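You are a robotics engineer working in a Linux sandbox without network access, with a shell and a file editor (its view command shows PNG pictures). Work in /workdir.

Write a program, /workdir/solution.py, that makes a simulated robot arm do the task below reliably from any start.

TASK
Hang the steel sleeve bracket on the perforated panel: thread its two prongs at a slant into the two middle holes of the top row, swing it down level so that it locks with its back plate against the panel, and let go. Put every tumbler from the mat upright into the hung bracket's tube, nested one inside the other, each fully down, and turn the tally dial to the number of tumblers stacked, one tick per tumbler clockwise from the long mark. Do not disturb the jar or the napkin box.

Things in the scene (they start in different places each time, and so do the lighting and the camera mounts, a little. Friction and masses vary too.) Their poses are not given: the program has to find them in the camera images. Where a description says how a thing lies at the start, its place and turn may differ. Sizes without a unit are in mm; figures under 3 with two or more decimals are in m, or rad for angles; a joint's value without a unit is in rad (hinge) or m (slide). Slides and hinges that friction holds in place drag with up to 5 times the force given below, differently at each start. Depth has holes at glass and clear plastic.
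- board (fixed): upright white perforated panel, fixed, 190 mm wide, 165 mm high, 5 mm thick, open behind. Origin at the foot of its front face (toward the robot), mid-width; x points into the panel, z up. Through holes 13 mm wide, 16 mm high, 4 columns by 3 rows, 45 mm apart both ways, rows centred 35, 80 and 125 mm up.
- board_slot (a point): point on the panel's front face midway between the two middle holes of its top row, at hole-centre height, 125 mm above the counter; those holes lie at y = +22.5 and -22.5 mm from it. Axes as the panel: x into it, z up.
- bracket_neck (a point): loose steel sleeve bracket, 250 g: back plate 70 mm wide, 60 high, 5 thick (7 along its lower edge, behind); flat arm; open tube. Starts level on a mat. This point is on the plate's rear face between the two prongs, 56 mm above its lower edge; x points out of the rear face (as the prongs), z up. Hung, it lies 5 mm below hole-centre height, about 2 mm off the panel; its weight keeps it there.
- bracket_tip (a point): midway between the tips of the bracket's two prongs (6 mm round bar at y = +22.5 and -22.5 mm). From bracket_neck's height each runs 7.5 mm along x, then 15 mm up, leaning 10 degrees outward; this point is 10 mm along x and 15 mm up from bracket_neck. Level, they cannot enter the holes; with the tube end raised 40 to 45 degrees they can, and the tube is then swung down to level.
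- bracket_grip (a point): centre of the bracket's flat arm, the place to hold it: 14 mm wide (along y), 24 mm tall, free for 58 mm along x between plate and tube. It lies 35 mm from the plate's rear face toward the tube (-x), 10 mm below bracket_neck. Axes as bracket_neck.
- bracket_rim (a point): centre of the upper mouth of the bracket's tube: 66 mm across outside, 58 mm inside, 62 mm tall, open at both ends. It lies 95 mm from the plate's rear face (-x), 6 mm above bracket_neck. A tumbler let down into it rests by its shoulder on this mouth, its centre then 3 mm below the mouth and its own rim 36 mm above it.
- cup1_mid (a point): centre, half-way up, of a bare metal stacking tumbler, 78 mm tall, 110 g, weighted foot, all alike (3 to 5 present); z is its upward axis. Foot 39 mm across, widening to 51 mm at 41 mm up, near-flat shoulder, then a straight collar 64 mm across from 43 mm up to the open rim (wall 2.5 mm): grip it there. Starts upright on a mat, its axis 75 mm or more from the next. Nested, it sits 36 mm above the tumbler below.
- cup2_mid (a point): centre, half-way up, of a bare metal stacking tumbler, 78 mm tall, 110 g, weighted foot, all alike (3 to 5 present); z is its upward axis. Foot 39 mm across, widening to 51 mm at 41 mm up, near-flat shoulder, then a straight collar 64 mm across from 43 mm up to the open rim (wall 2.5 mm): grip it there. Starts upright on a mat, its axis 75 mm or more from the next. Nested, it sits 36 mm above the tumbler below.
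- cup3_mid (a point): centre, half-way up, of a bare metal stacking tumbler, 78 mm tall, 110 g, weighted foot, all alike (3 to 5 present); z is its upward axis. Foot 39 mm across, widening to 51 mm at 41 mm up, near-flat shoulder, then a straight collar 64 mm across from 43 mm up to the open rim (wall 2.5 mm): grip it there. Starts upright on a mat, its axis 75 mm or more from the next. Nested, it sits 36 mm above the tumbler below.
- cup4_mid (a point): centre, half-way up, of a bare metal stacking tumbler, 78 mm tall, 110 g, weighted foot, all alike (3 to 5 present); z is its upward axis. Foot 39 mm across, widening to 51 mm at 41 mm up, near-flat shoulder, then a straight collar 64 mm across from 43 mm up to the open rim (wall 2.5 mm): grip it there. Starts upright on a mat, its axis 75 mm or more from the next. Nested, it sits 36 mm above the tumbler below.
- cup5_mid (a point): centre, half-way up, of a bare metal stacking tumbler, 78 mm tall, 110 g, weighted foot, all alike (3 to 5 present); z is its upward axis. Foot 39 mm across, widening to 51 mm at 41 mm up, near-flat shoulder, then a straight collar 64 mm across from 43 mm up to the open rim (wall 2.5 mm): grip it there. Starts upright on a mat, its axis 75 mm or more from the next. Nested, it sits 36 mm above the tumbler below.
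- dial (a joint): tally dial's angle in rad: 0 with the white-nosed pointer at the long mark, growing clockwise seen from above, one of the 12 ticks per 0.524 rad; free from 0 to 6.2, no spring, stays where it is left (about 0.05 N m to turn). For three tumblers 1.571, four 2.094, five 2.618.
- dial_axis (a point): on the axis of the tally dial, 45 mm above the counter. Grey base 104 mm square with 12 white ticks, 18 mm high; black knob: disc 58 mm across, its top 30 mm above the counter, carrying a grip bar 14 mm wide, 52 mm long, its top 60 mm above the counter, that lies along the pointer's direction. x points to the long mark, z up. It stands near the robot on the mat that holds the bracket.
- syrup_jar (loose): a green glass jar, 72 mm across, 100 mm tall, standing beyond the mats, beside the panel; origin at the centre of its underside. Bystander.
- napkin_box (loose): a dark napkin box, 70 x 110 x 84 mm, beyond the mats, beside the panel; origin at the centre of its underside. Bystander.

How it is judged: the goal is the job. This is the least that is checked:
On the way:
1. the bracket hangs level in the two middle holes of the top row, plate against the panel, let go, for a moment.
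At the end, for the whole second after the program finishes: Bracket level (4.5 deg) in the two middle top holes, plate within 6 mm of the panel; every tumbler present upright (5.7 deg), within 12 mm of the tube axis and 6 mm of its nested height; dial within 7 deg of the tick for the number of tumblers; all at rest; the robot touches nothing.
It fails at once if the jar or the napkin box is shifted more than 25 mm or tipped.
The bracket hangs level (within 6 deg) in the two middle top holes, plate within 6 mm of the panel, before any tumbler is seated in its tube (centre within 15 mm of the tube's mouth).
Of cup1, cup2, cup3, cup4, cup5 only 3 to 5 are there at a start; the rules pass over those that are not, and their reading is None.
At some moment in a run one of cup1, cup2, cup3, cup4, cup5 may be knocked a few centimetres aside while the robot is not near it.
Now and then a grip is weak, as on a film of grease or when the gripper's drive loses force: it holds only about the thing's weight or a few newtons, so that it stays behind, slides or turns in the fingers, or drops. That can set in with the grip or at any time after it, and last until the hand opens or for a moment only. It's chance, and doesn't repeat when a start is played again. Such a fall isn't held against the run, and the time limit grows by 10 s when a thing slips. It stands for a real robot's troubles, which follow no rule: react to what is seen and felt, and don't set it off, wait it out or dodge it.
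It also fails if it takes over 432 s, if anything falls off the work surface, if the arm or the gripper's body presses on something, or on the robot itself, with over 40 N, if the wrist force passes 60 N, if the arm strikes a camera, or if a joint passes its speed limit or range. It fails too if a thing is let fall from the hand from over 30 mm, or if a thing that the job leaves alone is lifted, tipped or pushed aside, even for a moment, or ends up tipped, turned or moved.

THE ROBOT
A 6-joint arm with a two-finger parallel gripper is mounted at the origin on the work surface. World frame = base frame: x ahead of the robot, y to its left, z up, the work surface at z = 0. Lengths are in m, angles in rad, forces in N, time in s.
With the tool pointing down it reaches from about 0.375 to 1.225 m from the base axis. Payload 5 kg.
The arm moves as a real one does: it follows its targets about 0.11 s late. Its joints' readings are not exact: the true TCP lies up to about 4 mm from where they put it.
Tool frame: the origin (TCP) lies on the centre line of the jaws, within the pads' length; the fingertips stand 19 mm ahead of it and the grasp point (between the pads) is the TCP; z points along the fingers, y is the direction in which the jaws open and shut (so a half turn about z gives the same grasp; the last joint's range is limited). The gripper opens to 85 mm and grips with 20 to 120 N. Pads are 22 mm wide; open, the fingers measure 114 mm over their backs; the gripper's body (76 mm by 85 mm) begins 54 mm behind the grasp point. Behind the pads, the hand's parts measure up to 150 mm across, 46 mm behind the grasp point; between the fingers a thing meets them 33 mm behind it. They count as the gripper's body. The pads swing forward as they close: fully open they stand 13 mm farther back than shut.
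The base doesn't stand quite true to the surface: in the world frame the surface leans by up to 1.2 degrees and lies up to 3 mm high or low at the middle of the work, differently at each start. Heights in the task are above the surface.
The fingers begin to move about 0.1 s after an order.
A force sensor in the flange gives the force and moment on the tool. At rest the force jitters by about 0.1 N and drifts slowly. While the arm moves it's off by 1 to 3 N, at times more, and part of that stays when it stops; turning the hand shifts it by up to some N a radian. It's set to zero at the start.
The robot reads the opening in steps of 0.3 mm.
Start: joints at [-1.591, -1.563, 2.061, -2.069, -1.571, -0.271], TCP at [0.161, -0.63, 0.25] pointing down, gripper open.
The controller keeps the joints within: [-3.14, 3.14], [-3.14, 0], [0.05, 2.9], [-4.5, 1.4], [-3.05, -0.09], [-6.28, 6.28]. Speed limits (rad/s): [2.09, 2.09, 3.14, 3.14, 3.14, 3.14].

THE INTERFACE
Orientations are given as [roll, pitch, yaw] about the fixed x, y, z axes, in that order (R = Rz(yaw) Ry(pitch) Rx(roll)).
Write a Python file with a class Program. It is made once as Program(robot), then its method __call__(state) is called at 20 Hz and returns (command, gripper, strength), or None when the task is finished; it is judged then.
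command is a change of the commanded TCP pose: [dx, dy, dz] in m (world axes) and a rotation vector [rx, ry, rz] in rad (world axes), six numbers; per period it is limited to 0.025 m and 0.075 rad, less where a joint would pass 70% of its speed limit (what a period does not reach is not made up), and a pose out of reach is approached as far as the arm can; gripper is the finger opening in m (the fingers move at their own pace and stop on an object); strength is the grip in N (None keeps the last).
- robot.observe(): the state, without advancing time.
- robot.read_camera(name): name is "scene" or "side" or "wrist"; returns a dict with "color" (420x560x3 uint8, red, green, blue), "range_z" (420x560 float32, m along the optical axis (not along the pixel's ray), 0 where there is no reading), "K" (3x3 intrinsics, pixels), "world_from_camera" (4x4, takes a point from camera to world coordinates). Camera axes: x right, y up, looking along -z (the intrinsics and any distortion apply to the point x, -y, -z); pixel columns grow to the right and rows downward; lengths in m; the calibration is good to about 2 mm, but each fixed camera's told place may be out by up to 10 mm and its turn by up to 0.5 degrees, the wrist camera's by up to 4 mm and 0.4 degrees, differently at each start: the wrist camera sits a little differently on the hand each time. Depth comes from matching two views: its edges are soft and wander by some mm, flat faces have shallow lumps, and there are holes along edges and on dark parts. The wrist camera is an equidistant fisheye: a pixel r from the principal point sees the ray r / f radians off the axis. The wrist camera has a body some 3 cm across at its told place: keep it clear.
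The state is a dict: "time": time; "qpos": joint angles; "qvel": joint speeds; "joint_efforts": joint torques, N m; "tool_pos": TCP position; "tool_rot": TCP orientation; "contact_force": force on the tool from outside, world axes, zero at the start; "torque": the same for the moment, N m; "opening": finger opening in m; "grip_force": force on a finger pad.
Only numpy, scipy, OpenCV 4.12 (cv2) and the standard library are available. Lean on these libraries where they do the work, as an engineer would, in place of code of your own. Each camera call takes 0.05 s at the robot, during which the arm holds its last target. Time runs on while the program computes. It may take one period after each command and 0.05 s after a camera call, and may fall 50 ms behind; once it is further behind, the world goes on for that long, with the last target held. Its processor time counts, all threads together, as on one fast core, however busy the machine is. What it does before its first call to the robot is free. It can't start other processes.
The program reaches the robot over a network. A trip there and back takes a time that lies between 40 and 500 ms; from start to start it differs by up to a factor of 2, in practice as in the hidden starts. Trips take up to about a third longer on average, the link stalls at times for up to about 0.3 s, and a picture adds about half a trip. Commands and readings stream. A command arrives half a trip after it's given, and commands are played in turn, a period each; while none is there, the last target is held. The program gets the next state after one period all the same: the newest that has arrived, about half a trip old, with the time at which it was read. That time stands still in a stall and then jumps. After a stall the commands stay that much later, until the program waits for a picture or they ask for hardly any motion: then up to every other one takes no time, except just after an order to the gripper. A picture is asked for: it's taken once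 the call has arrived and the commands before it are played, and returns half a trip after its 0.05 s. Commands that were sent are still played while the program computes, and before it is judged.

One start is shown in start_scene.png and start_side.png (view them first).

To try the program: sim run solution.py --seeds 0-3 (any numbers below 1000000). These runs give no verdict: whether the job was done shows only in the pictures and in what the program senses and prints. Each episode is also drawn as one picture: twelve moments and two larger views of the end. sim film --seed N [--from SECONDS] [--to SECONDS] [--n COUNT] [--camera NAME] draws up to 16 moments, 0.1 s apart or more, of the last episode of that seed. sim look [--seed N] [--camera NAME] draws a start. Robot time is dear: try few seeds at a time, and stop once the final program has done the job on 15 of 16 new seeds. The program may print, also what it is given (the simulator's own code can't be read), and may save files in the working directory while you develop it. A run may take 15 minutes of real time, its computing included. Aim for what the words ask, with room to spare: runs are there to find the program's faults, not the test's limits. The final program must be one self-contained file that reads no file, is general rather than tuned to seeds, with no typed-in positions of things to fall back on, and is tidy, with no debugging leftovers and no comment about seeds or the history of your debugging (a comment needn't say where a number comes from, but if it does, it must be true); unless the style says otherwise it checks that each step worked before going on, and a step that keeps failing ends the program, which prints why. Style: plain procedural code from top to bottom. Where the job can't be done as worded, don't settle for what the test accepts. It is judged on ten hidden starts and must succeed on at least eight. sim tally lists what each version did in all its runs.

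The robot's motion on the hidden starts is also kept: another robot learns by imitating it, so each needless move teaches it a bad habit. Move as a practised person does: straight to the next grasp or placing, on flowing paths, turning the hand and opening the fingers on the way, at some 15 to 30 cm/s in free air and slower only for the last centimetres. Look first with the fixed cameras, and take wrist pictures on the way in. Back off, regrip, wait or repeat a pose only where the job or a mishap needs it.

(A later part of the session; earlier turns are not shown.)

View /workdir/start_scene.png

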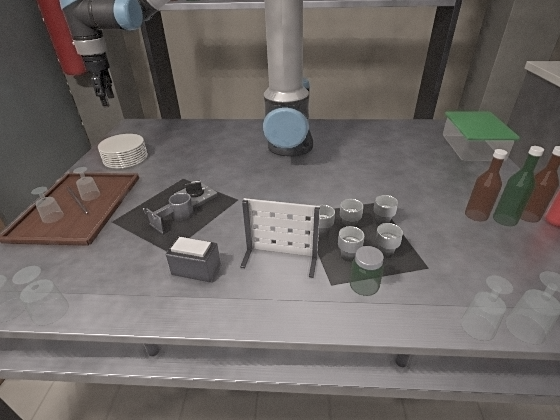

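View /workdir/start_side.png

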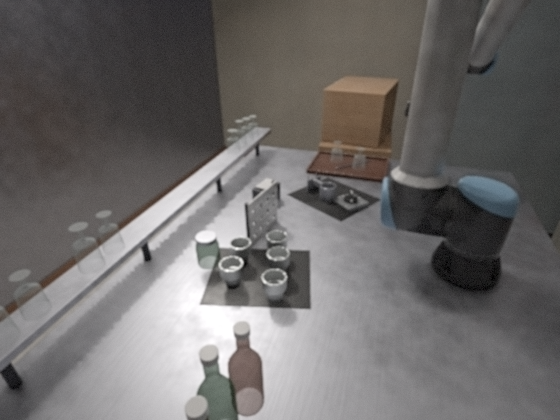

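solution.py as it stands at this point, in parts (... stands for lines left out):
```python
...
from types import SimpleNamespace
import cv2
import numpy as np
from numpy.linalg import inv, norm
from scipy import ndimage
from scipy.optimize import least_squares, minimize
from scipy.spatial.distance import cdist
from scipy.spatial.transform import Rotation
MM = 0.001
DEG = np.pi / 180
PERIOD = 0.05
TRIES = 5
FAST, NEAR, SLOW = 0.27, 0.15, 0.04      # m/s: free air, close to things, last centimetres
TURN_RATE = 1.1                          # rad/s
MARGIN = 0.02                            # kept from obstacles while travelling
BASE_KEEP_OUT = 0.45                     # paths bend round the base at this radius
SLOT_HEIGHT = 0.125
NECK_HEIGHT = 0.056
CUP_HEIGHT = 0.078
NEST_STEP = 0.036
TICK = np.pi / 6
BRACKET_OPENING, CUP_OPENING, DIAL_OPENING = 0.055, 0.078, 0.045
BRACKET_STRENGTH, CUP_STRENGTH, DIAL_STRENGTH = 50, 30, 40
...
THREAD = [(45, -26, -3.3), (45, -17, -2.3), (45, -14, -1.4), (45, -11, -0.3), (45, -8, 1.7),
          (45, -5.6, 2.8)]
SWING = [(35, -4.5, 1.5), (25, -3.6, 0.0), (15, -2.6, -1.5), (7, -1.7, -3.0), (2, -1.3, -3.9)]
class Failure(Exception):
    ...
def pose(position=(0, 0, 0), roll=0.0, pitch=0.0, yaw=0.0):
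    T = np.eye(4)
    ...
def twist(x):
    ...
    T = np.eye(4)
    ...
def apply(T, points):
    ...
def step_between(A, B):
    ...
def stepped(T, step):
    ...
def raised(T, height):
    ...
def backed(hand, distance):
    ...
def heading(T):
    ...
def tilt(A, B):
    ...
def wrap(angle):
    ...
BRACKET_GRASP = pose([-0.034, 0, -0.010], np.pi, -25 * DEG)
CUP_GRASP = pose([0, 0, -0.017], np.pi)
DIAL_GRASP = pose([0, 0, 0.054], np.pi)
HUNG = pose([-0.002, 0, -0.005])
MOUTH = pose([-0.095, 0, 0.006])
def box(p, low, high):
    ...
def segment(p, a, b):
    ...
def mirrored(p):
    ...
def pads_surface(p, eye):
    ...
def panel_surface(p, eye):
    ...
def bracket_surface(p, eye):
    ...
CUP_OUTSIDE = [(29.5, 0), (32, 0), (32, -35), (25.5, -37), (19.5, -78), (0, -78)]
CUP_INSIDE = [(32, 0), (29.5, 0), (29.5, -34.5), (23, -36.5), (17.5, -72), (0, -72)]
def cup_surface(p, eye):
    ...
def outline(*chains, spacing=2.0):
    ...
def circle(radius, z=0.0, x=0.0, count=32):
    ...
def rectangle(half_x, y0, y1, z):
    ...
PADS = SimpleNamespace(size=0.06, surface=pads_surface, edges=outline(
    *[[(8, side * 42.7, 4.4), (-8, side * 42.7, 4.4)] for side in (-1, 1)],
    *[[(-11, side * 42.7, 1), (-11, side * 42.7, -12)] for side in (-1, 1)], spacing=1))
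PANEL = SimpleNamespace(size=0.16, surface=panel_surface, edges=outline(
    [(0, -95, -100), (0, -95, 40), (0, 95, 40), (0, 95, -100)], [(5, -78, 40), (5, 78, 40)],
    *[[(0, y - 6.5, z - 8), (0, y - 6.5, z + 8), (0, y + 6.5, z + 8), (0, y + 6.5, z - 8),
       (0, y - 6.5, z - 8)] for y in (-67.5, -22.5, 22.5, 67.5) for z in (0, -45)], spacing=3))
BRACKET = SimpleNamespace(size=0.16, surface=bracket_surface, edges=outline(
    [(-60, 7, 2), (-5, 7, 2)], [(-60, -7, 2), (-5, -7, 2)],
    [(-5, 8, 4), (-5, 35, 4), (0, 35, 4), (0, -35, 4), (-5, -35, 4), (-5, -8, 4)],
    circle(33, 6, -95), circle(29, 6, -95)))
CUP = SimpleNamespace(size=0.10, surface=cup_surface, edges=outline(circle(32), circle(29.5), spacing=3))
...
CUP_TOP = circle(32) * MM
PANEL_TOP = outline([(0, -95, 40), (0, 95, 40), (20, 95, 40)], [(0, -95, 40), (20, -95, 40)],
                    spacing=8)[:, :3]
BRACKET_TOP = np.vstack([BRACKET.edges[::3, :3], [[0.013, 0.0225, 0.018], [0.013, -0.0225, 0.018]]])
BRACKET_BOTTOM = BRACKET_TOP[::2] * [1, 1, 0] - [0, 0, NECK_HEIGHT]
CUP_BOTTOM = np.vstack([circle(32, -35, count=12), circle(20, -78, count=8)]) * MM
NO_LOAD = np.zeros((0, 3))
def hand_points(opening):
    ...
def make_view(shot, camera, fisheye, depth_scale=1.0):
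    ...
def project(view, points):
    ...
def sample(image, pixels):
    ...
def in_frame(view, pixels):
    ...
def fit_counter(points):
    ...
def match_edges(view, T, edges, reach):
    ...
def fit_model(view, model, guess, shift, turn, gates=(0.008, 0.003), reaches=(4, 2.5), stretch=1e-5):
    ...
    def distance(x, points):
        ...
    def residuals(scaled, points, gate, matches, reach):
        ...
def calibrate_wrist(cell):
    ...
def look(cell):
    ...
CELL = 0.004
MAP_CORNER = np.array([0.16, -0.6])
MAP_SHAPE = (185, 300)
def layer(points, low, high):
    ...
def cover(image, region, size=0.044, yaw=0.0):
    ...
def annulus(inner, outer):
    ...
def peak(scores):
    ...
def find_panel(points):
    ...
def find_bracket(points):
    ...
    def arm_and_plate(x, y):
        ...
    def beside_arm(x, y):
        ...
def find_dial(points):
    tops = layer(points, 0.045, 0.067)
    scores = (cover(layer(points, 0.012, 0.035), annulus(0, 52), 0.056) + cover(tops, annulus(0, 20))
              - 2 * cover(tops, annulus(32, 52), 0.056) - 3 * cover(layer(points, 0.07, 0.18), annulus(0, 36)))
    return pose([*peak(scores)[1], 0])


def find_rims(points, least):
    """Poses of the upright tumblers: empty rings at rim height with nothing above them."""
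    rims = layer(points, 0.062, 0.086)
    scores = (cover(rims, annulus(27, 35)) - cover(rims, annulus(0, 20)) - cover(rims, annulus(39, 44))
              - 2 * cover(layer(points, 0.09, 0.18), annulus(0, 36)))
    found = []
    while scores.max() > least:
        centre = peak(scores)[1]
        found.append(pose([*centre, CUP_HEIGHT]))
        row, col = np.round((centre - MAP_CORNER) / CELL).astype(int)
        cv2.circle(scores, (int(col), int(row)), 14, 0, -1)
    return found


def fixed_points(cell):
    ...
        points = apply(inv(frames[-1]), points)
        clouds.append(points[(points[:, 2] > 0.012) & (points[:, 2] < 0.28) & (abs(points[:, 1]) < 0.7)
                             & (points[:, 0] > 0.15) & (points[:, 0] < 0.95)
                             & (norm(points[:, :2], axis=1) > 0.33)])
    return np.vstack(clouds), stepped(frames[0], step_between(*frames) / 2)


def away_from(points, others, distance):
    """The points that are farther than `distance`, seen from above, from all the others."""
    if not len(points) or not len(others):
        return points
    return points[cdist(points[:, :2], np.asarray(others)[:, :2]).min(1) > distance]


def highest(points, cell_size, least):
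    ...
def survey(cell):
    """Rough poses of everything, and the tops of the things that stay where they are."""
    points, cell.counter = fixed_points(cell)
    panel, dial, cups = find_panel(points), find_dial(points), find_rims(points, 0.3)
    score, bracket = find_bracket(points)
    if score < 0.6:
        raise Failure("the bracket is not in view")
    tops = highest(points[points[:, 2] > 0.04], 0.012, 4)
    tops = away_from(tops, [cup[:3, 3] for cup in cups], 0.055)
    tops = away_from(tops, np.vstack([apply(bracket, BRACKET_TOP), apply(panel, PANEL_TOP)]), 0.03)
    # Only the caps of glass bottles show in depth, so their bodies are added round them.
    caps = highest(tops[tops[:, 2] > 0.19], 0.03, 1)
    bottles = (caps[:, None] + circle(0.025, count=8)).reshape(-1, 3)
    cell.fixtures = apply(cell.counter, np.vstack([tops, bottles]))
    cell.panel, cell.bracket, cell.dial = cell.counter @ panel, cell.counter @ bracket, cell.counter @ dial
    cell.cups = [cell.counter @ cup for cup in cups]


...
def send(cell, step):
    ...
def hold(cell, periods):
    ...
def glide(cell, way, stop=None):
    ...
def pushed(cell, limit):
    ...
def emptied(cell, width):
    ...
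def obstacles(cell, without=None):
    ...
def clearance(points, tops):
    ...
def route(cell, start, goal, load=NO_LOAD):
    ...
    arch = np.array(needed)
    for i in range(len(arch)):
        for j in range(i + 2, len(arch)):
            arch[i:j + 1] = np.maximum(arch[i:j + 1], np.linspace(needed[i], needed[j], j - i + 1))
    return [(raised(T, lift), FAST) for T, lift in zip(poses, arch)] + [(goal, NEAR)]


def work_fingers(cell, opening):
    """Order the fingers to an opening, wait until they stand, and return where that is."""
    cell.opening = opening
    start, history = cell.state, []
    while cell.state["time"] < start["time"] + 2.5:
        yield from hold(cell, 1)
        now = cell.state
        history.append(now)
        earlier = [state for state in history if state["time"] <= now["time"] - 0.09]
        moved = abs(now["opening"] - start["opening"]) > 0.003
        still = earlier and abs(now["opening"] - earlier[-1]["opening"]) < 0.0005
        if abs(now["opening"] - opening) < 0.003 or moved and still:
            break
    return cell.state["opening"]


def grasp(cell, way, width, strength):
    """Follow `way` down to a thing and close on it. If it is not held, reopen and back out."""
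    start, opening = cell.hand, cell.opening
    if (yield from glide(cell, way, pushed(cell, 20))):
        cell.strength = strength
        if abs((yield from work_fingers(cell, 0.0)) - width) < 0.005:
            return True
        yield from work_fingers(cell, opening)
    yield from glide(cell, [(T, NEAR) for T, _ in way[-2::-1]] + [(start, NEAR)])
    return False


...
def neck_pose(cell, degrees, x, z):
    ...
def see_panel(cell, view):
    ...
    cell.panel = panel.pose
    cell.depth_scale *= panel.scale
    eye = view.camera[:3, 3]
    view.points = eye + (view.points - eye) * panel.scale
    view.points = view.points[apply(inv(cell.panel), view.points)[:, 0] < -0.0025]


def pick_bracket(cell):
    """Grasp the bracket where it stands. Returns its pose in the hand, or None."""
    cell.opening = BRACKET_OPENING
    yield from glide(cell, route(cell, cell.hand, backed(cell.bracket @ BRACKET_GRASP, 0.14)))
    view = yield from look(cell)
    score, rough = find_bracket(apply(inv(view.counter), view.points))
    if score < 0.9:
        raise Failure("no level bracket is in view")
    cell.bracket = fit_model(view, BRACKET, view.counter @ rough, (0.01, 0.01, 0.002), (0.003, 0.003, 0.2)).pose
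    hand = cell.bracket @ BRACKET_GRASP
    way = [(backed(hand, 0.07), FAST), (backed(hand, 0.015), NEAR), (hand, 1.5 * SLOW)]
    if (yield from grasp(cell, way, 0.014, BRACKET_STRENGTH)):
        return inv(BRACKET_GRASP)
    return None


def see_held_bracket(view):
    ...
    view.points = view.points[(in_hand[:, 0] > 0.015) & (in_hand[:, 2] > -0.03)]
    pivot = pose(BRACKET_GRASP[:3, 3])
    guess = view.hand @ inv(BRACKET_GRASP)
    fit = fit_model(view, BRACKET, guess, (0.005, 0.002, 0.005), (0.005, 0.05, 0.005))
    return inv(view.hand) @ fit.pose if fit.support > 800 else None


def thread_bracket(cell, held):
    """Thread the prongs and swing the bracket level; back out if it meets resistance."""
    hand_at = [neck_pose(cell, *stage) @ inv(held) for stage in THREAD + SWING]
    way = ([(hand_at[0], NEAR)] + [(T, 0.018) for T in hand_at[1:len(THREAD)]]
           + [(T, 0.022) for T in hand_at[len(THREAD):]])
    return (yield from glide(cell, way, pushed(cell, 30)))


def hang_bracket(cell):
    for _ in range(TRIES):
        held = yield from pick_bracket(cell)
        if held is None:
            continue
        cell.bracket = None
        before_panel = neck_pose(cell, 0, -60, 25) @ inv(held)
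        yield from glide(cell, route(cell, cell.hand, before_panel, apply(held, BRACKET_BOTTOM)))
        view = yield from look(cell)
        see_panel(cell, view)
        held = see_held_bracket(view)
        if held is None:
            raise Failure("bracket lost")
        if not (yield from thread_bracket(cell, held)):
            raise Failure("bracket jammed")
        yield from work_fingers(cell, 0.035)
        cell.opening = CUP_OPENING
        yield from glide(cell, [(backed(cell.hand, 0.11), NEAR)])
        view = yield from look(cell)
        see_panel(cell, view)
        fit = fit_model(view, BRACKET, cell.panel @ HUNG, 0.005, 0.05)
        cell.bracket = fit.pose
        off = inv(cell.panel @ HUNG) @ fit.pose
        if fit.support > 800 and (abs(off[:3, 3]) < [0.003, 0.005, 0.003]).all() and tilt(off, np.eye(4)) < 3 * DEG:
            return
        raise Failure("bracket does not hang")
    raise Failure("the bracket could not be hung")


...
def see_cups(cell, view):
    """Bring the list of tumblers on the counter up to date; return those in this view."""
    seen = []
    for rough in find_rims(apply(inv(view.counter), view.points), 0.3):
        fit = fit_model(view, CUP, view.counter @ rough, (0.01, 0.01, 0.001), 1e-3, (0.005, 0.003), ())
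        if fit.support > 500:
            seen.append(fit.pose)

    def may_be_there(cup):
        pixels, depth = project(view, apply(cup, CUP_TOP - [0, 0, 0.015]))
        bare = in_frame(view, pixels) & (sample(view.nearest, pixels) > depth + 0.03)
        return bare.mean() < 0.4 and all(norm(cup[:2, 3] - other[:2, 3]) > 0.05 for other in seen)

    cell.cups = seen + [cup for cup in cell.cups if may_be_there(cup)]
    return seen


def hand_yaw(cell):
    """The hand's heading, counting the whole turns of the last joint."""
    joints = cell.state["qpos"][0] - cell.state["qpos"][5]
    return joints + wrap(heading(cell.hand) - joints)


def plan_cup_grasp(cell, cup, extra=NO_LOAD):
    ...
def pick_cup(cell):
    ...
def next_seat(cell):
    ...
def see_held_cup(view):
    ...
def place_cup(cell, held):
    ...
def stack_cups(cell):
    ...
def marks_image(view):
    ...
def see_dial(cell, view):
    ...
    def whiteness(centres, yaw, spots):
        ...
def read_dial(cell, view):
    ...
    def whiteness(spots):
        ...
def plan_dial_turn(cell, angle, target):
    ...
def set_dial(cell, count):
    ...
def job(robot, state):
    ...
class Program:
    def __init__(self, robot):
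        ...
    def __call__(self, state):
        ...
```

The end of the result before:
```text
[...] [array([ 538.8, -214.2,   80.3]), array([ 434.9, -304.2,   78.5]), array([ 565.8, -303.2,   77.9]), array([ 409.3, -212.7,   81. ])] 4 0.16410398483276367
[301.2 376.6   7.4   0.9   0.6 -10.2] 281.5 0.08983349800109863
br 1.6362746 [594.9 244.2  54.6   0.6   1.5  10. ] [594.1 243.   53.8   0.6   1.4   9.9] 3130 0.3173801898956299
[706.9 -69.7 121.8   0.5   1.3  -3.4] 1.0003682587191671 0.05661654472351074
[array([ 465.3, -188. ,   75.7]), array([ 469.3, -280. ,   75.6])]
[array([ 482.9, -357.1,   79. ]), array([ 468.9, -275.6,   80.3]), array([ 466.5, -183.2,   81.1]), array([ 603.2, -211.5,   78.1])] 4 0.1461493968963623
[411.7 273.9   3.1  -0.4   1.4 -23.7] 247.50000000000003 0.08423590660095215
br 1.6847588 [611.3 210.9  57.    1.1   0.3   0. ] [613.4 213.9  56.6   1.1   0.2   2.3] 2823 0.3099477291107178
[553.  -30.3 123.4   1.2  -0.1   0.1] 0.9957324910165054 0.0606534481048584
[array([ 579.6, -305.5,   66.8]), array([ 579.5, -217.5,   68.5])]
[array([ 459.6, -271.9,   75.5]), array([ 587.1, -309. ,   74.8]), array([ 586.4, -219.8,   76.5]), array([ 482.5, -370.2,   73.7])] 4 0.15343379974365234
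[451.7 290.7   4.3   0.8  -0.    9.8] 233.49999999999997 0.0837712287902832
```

```bash
cd /workdir; cat > t2.py <<'E'
from solution import *
import pickle
truth=[4,4,5,4,3,3,3,3,5,4,4,4,3,4,3,4]
def clouds(d):
    o=[]
    for name in ('scene','side'):
        p=make_view(d[name],d[name]['world_from_camera'],False).points;p=apply(inv(fit_counter(p)),p);o.append(p[(p[:,2]>.012)&(p[:,2]<.28)&(norm(p[:,:2],axis=1)>.33)&(p[:,0]<.85)])
    return o
def peaks(S):
    o=[]
    for _ in range(7):
        s,c=peak(S);o.append(round(float(s),2));r,k=np.round((c-MAP_CORNER)/CELL).astype(int);cv2.circle(S,(int(k),int(r)),14,0,-1)
    return o
ims=[]
for s in range(16):
    A,B=clouds(pickle.load(open(f'd/s{s}.pkl','rb')))
    a,b=(cv2.GaussianBlur(layer(X,0.05,0.18),(0,0),1) for X in(A,B))
    m=cv2.matchTemplate(a,b[7:-7,7:-7],cv2.TM_CCORR);sh=(np.array(np.unravel_index(m.argmax(),m.shape))-7)*CELL
    B=B+[*sh,0];P=np.vstack([A,B]);out=[]
    for X,lo,wi,wo in((A,.06,1,1),(P,.06,1,1),(P,.066,1,.5),(A,.055,.7,.7)):
        rims=layer(X,lo,0.086)
        S=cover(rims,annulus(26,34))-wi*cover(rims,annulus(0,18))-wo*cover(rims,annulus(39,44))-2*cover(layer(P,0.09,0.18),annulus(0,36))
        p=peaks(S);out.append(p[truth[s]-1:truth[s]+1])
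    print(s,sh,out)
    ims.append(np.dstack([layer(P,.09,.18),layer(B,.06,.086),layer(A,.06,.086)])[::-1,::-1]*255)
cv2.imwrite('a.png',cv2.resize(np.vstack([np.hstack(ims[i:i+4]) for i in range(0,16,4)]),None,fx=1.6,fy=1.6))
E
python3 t2.py
```

View /workdir/a.png

```text
0 [0. 0.] [[0.16, 0.15], [0.24, 0.13], [0.34, 0.18], [0.22, 0.18]]
1 [0.008 0.   ] [[0.28, 0.23], [0.13, 0.13], [0.24, 0.23], [0.35, 0.27]]
2 [-0.016 -0.004] [[0.47, 0.16], [0.37, 0.16], [0.37, 0.22], [0.44, 0.18]]
3 [ 0.004 -0.004] [[0.51, 0.13], [0.28, 0.1], [0.35, 0.17], [0.54, 0.23]]
4 [-0.008  0.   ] [[0.48, 0.11], [0.61, 0.12], [0.67, 0.21], [0.54, 0.13]]
5 [ 0.    -0.004] [[0.43, 0.15], [0.3, 0.15], [0.28, 0.18], [0.44, 0.17]]
6 [ 0.008 -0.008] [[0.5, 0.15], [0.28, 0.17], [0.35, 0.19], [0.54, 0.32]]
7 [ 0.    -0.004] [[0.47, 0.12], [0.22, 0.17], [0.27, 0.17], [0.55, 0.21]]
8 [0.016 0.008] [[0.42, 0.13], [0.28, 0.11], [0.37, 0.24], [0.42, 0.22]]
9 [-0.008  0.   ] [[0.34, 0.11], [0.56, 0.18], [0.67, 0.17], [0.44, 0.26]]
10 [ 0.008 -0.008] [[0.47, 0.18], [0.49, 0.18], [0.46, 0.21], [0.49, 0.31]]
11 [-0.012 -0.008] [[0.4, 0.11], [0.62, 0.13], [0.6, 0.23], [0.39, 0.18]]
12 [ 0.    -0.008] [[0.4, 0.14], [0.61, 0.14], [0.61, 0.22], [0.42, 0.26]]
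13 [0.    0.004] [[0.37, 0.1], [0.64, 0.15], [0.64, 0.24], [0.38, 0.3]]
14 [-0.004  0.008] [[0.44, 0.13], [0.58, 0.13], [0.64, 0.16], [0.42, 0.2]]
15 [ 0.    -0.004] [[0.45, 0.15], [0.68, 0.15], [0.7, 0.22], [0.47, 0.39]]
[ WARN:0@1.875] global loadsave.cpp:1063 imwrite_ Unsupported depth image for selected encoder is fallbacked to CV_8U.
```

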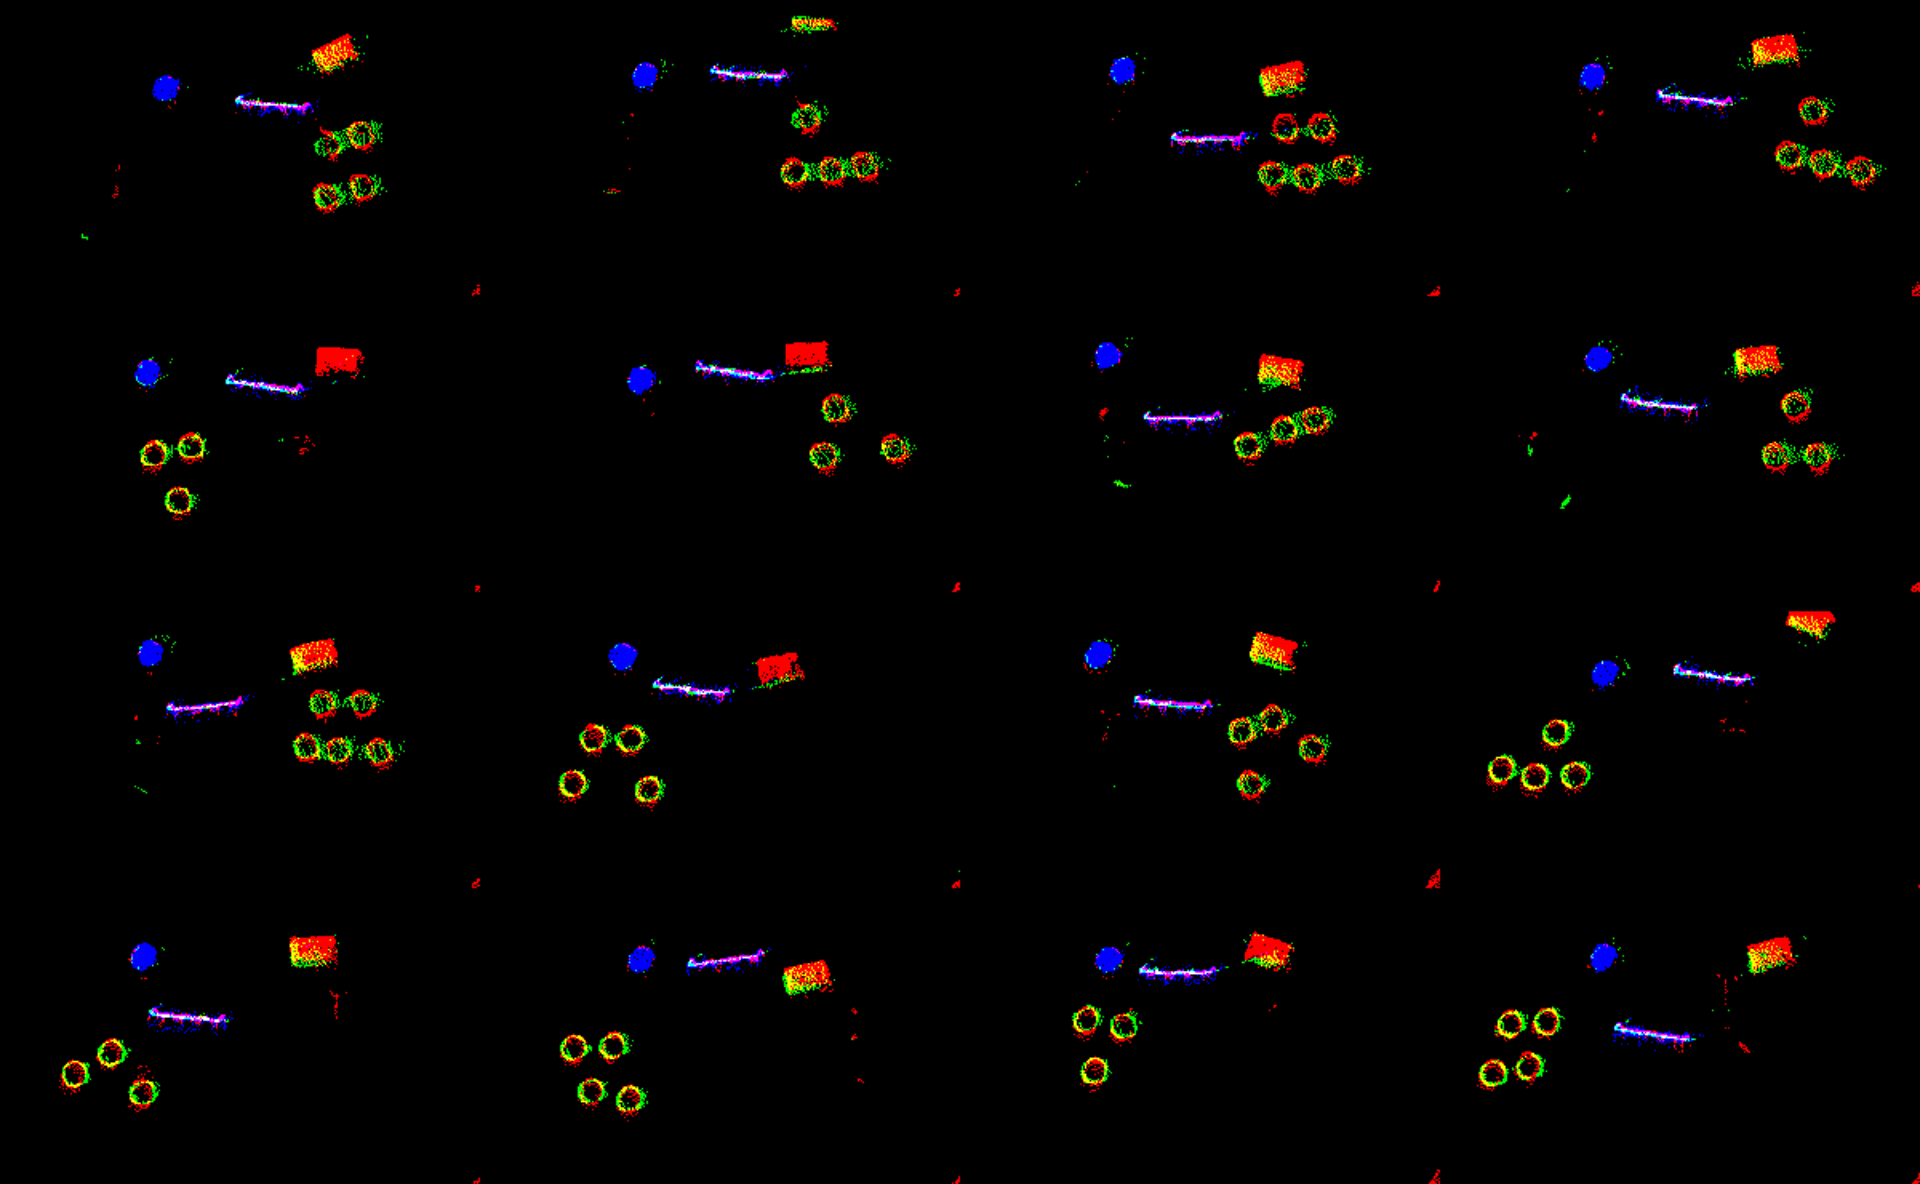

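```bash
cd /workdir; python3 - <<'E'
s=open('solution.py').read()
a=s.index('def find_rims');b=s.index('def away_from')
s=s[:a]+'''def find_rims(*clouds):
    """Poses of the upright tumblers: in any of the clouds, empty rings with nothing above."""
    def ring_scores(points):
        rims = layer(points, 0.06, 0.086)
        return (cover(rims, annulus(26, 34)) - cover(rims, annulus(0, 18)) - cover(rims, annulus(39, 44))
                - 2 * cover(layer(points, 0.09, 0.18), annulus(0, 36)))

    scores, found = np.max([ring_scores(points) for points in clouds], axis=0), []
    while scores.max() > 0.27:
        centre = peak(scores)[1]
        found.append(pose([*centre, CUP_HEIGHT]))
        row, col = np.round((centre - MAP_CORNER) / CELL).astype(int)
        cv2.circle(scores, (int(col), int(row)), 14, 0, -1)
    return found


def fixed_points(cell):
    """The scene camera's points, both fixed cameras' points, and the counter frame they are in."""
    clouds, frames = [], []
    for name in ("scene", "side"):
        shot = cell.robot.read_camera(name)
        points = make_view(shot, shot["world_from_camera"], fisheye=False).points
        frames.append(fit_counter(points))
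        points = apply(inv(frames[-1]), points)
        clouds.append(points[(points[:, 2] > 0.012) & (points[:, 2] < 0.28) & (abs(points[:, 1]) < 0.7)
                             & (points[:, 0] > 0.15) & (points[:, 0] < 0.95)
                             & (norm(points[:, :2], axis=1) > 0.33)])
    scene, side = (cv2.GaussianBlur(layer(p[p[:, 0] < 0.85], 0.05, 0.18), (0, 0), 1) for p in clouds)
    overlap = cv2.matchTemplate(scene, side[7:-7, 7:-7], cv2.TM_CCORR)
    half_gap = np.r_[np.array(np.unravel_index(overlap.argmax(), overlap.shape)) - 7, 0] * CELL / 2
    scene, side = clouds[0] - half_gap, clouds[1] + half_gap
    return scene, np.vstack([scene, side]), stepped(frames[0], step_between(*frames) / 2)


'''+s[b:]
s=s.replace("points, cell.counter = fixed_points(cell)","scene, points, cell.counter = fixed_points(cell)").replace("find_rims(points, 0.3)","find_rims(scene, points)").replace("view.points), 0.3):","view.points)):")
s=s.replace('''    cell.cups = seen + [cup for cup in cell.cups if may_be_there(cup)]
''','''    cell.cups = seen + [cup for cup in cell.cups if may_be_there(cup)]
    low = apply(inv(view.counter), cell.fixtures)[:, 2] < 0.09
    cell.fixtures = np.vstack([cell.fixtures[~low],
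                               away_from(cell.fixtures[low], [cup[:3, 3] for cup in seen], 0.055)])
''')
open('solution.py','w').write(s)
E
cat > tail.py <<'E'

# ======== development harness
import pickle as _pk, os as _os, traceback as _tb
np.set_printoptions(suppress=True,linewidth=200,precision=2)
_L={'shots':[],'states':[],'fits':[],'ev':[]};_now=[0.];_cell=[None]
def _show(T):return np.r_[T[:3,3]*1e3,Rotation.from_matrix(T[:3,:3]).as_euler('xyz',degrees=True)].round(1)
def _p(*a):print('%6.1f'%_now[0],*a);_L['ev'].append((_now[0],str(a)))
_fm=fit_model
def fit_model(view,model,guess,*a,**k):
    f=_fm(view,model,guess,*a,**k);n=[x for x in('PADS','PANEL','BRACKET','CUP') if globals()[x] is model][0]
    _L['fits'].append((len(_L['shots'])-1,n,view.camera,f.pose,f.support))
    if k.get('reaches',1)!=() and not(len(a)>3 and a[3]==()):_p(' fit',len(_L['shots'])-1,n,_show(inv(guess)@f.pose),f.support,round(f.scale,4))
    return f
_gl=glide
def glide(cell,way,stop=None):
    _cell[0]=cell;i=len(_L['states']);r=yield from _gl(cell,way,stop)
    if stop:
        F=np.array([s[0]['contact_force'] for s in _L['states'][i:]]);m=norm(F-F[0],axis=1).max()
        if m>6 or not r:_p(' guarded',r,'maxF',round(m,1))
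    return r
def _wrapg(n):
    f=globals()[n]
    def g(*a,**k):
        if n!='work_fingers':_p(n)
        r=yield from f(*a,**k)
        if n=='work_fingers' and a[1]==0:_p(' closed',round(r,4),round(a[0].state['grip_force'],1))
        return r
    globals()[n]=g
for _n in('pick_bracket','thread_bracket','pick_cup','place_cup','set_dial','work_fingers','put_down','put_back_bracket','right_cup','search_cups','search_bracket','right_bracket','stand_up'):
    if _n in globals():_wrapg(_n)
_rd=read_dial
def read_dial(c,v):
    a=_rd(c,v);_p(' dial',round(a/DEG,1),_show(c.dial));return a
class _R:
    def __init__(s,r):s.r=r
    def observe(s):return s.r.observe()
    def read_camera(s,n):
        x=s.r.read_camera(n);_L['shots'].append((n,_now[0],x));return x
_P=Program
class Program:
    def __init__(s,r):s.r=r;s.p=_P(_R(r))
    def __call__(s,st):
        _now[0]=st['time']
        try:o=s.p(st)
        except Exception:print(_tb.format_exc());o=None
        _L['states'].append((st,o,None if _cell[0] is None else _cell[0].hand))
        if o is None:
            for n in('scene','side'):s.p.robot.read_camera(n)
            fn='d/run_%d.pkl'%_os.getpid();_pk.dump(_L,open(fn,'wb'));print('FILE',fn)
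        return o
E
cat > go.sh <<'E'
#!/bin/bash
cat solution.py $2 tail.py > dev.py
sim run dev.py --seeds $1 | tee log | awk '/^seed/{s=$2; sub(":","",s)} /FILE/{system("mv "$2" d/r"s".pkl")}'; cat log >> alllog; grep -v FILE log
E
chmod +x go.sh; ./go.sh 0-1
```

```text
seed 0: ran (59.63 s, 1.27 s of it while the program computed)
  peaks (forces smoothed over 0.04 s; joint_speed as a share of its limit): {'wrist_N': 10.31, 'joint_speed': 0.42}
  printed:
       0.0  fit 2 PADS [-1.5  1.2 -1.2  0.  -0.  -0. ] 1738 1.003
       0.0 pick_bracket
       6.8  fit 3 BRACKET [ 0.2 -2.2 -1.5 -0.  -0.  -1.1] 2704 1.0
      10.2  closed 0.0133 50.5
      12.2  fit 4 PANEL [-1.3  7.5 -0.7  0.6 -0.1  1.4] 30195 1.008
      12.2  fit 4 BRACKET [ 1.6 -0.2 -1.3 -0.  -0.2  0.1] 3705 1.0
      12.2 thread_bracket
      16.8  guarded True maxF 7.3
      18.9  fit 5 PANEL [-0.5  1.1  0.2 -0.   0.  -0. ] 8674 1.0009
      18.9  fit 5 BRACKET [-0.1  1.2  0.3 -0.2 -0.4  0. ] 3829 1.0
      18.9 pick_cup
      23.7  closed 0.0642 31.4
      23.7 place_cup
      25.1  fit 7 CUP [ 0.7  0.2 -0.7 -0.   0.3 -0. ] 14798 1.0
      29.1  fit 8 CUP [-0.1  0.6  0.4  0.2  0.4  0. ] 8086 1.0
      29.1 pick_cup
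      33.8  closed 0.062 33.6
      33.8 place_cup
      35.2  fit 10 CUP [ 0.4  0.2 -0.3  0.   0.3  0. ] 14690 1.0
      38.8  fit 11 CUP [-0.2  0.8 -0.2  0.2  0.4  0. ] 7778 1.0
      38.8 pick_cup
      43.7  closed 0.0639 32.7
      43.7 place_cup
      45.4  fit 13 CUP [ 0.6  0.2 -0.5 -0.   0.4 -0. ] 14972 1.0
      49.0  fit 14 CUP [-0.3  0.8 -0.5 -0.2 -0.   0. ] 7756 1.0
      49.0 pick_cup
      54.1  closed 0.0642 31.4
      54.1 place_cup
      56.1  fit 16 CUP [ 0.2  0.3  2.  -0.  -0.1  0. ] 0 1.0
    Stopped: cup lost.
seed 1: ran (40.09 s, 0.99 s of it while the program computed)
  peaks (forces smoothed over 0.04 s; joint_speed as a share of its limit): {'wrist_N': 9.44, 'joint_speed': 0.44}
  printed:
       0.0  fit 2 PADS [-1.2 -2.8 -0.2  0.   0.  -0. ] 1638 0.9991
       0.0 pick_bracket
       6.8  fit 3 BRACKET [-0.9 -1.1 -0.6 -0.  -0.1 -0. ] 3310 1.0
      10.2  closed 0.0133 50.7
      11.9  fit 4 PANEL [-2.2  3.4  3.4  0.5  0.2  0.6] 31911 1.0009
      11.9  fit 4 BRACKET [ 1.2  0.1  0.2  0.  -0.2  0.1] 3808 1.0
      11.9 thread_bracket
      16.8  guarded True maxF 9.1
      18.9  fit 5 PANEL [-0.7  0.8  0.  -0.1  0.1 -0.1] 8560 0.9997
      18.9  fit 5 BRACKET [-0.1  0.6  0.1  0.1 -0.1  0.1] 3923 1.0
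      18.9 pick_cup
      23.9  closed 0.0642 32.5
      23.9 place_cup
      25.3  fit 7 CUP [ 0.5  0.1 -0.7 -0.1 -0.3  0. ] 14368 1.0
      29.0  fit 8 CUP [-0.9  0.5  0.1 -0.2 -0.2  0. ] 7832 1.0
      29.0 pick_cup
      34.5  closed 0.0653 3.0
      34.5 place_cup
      36.1  fit 10 CUP [ 0.  -0.2  1.1 -0.  -0.3  0. ] 0 1.0
    Stopped: cup lost.
seed 0 drawn, picture: /workdir/pics/film_21_0.png
seed 1 drawn, picture: /workdir/pics/film_21_1.png
2 run
```

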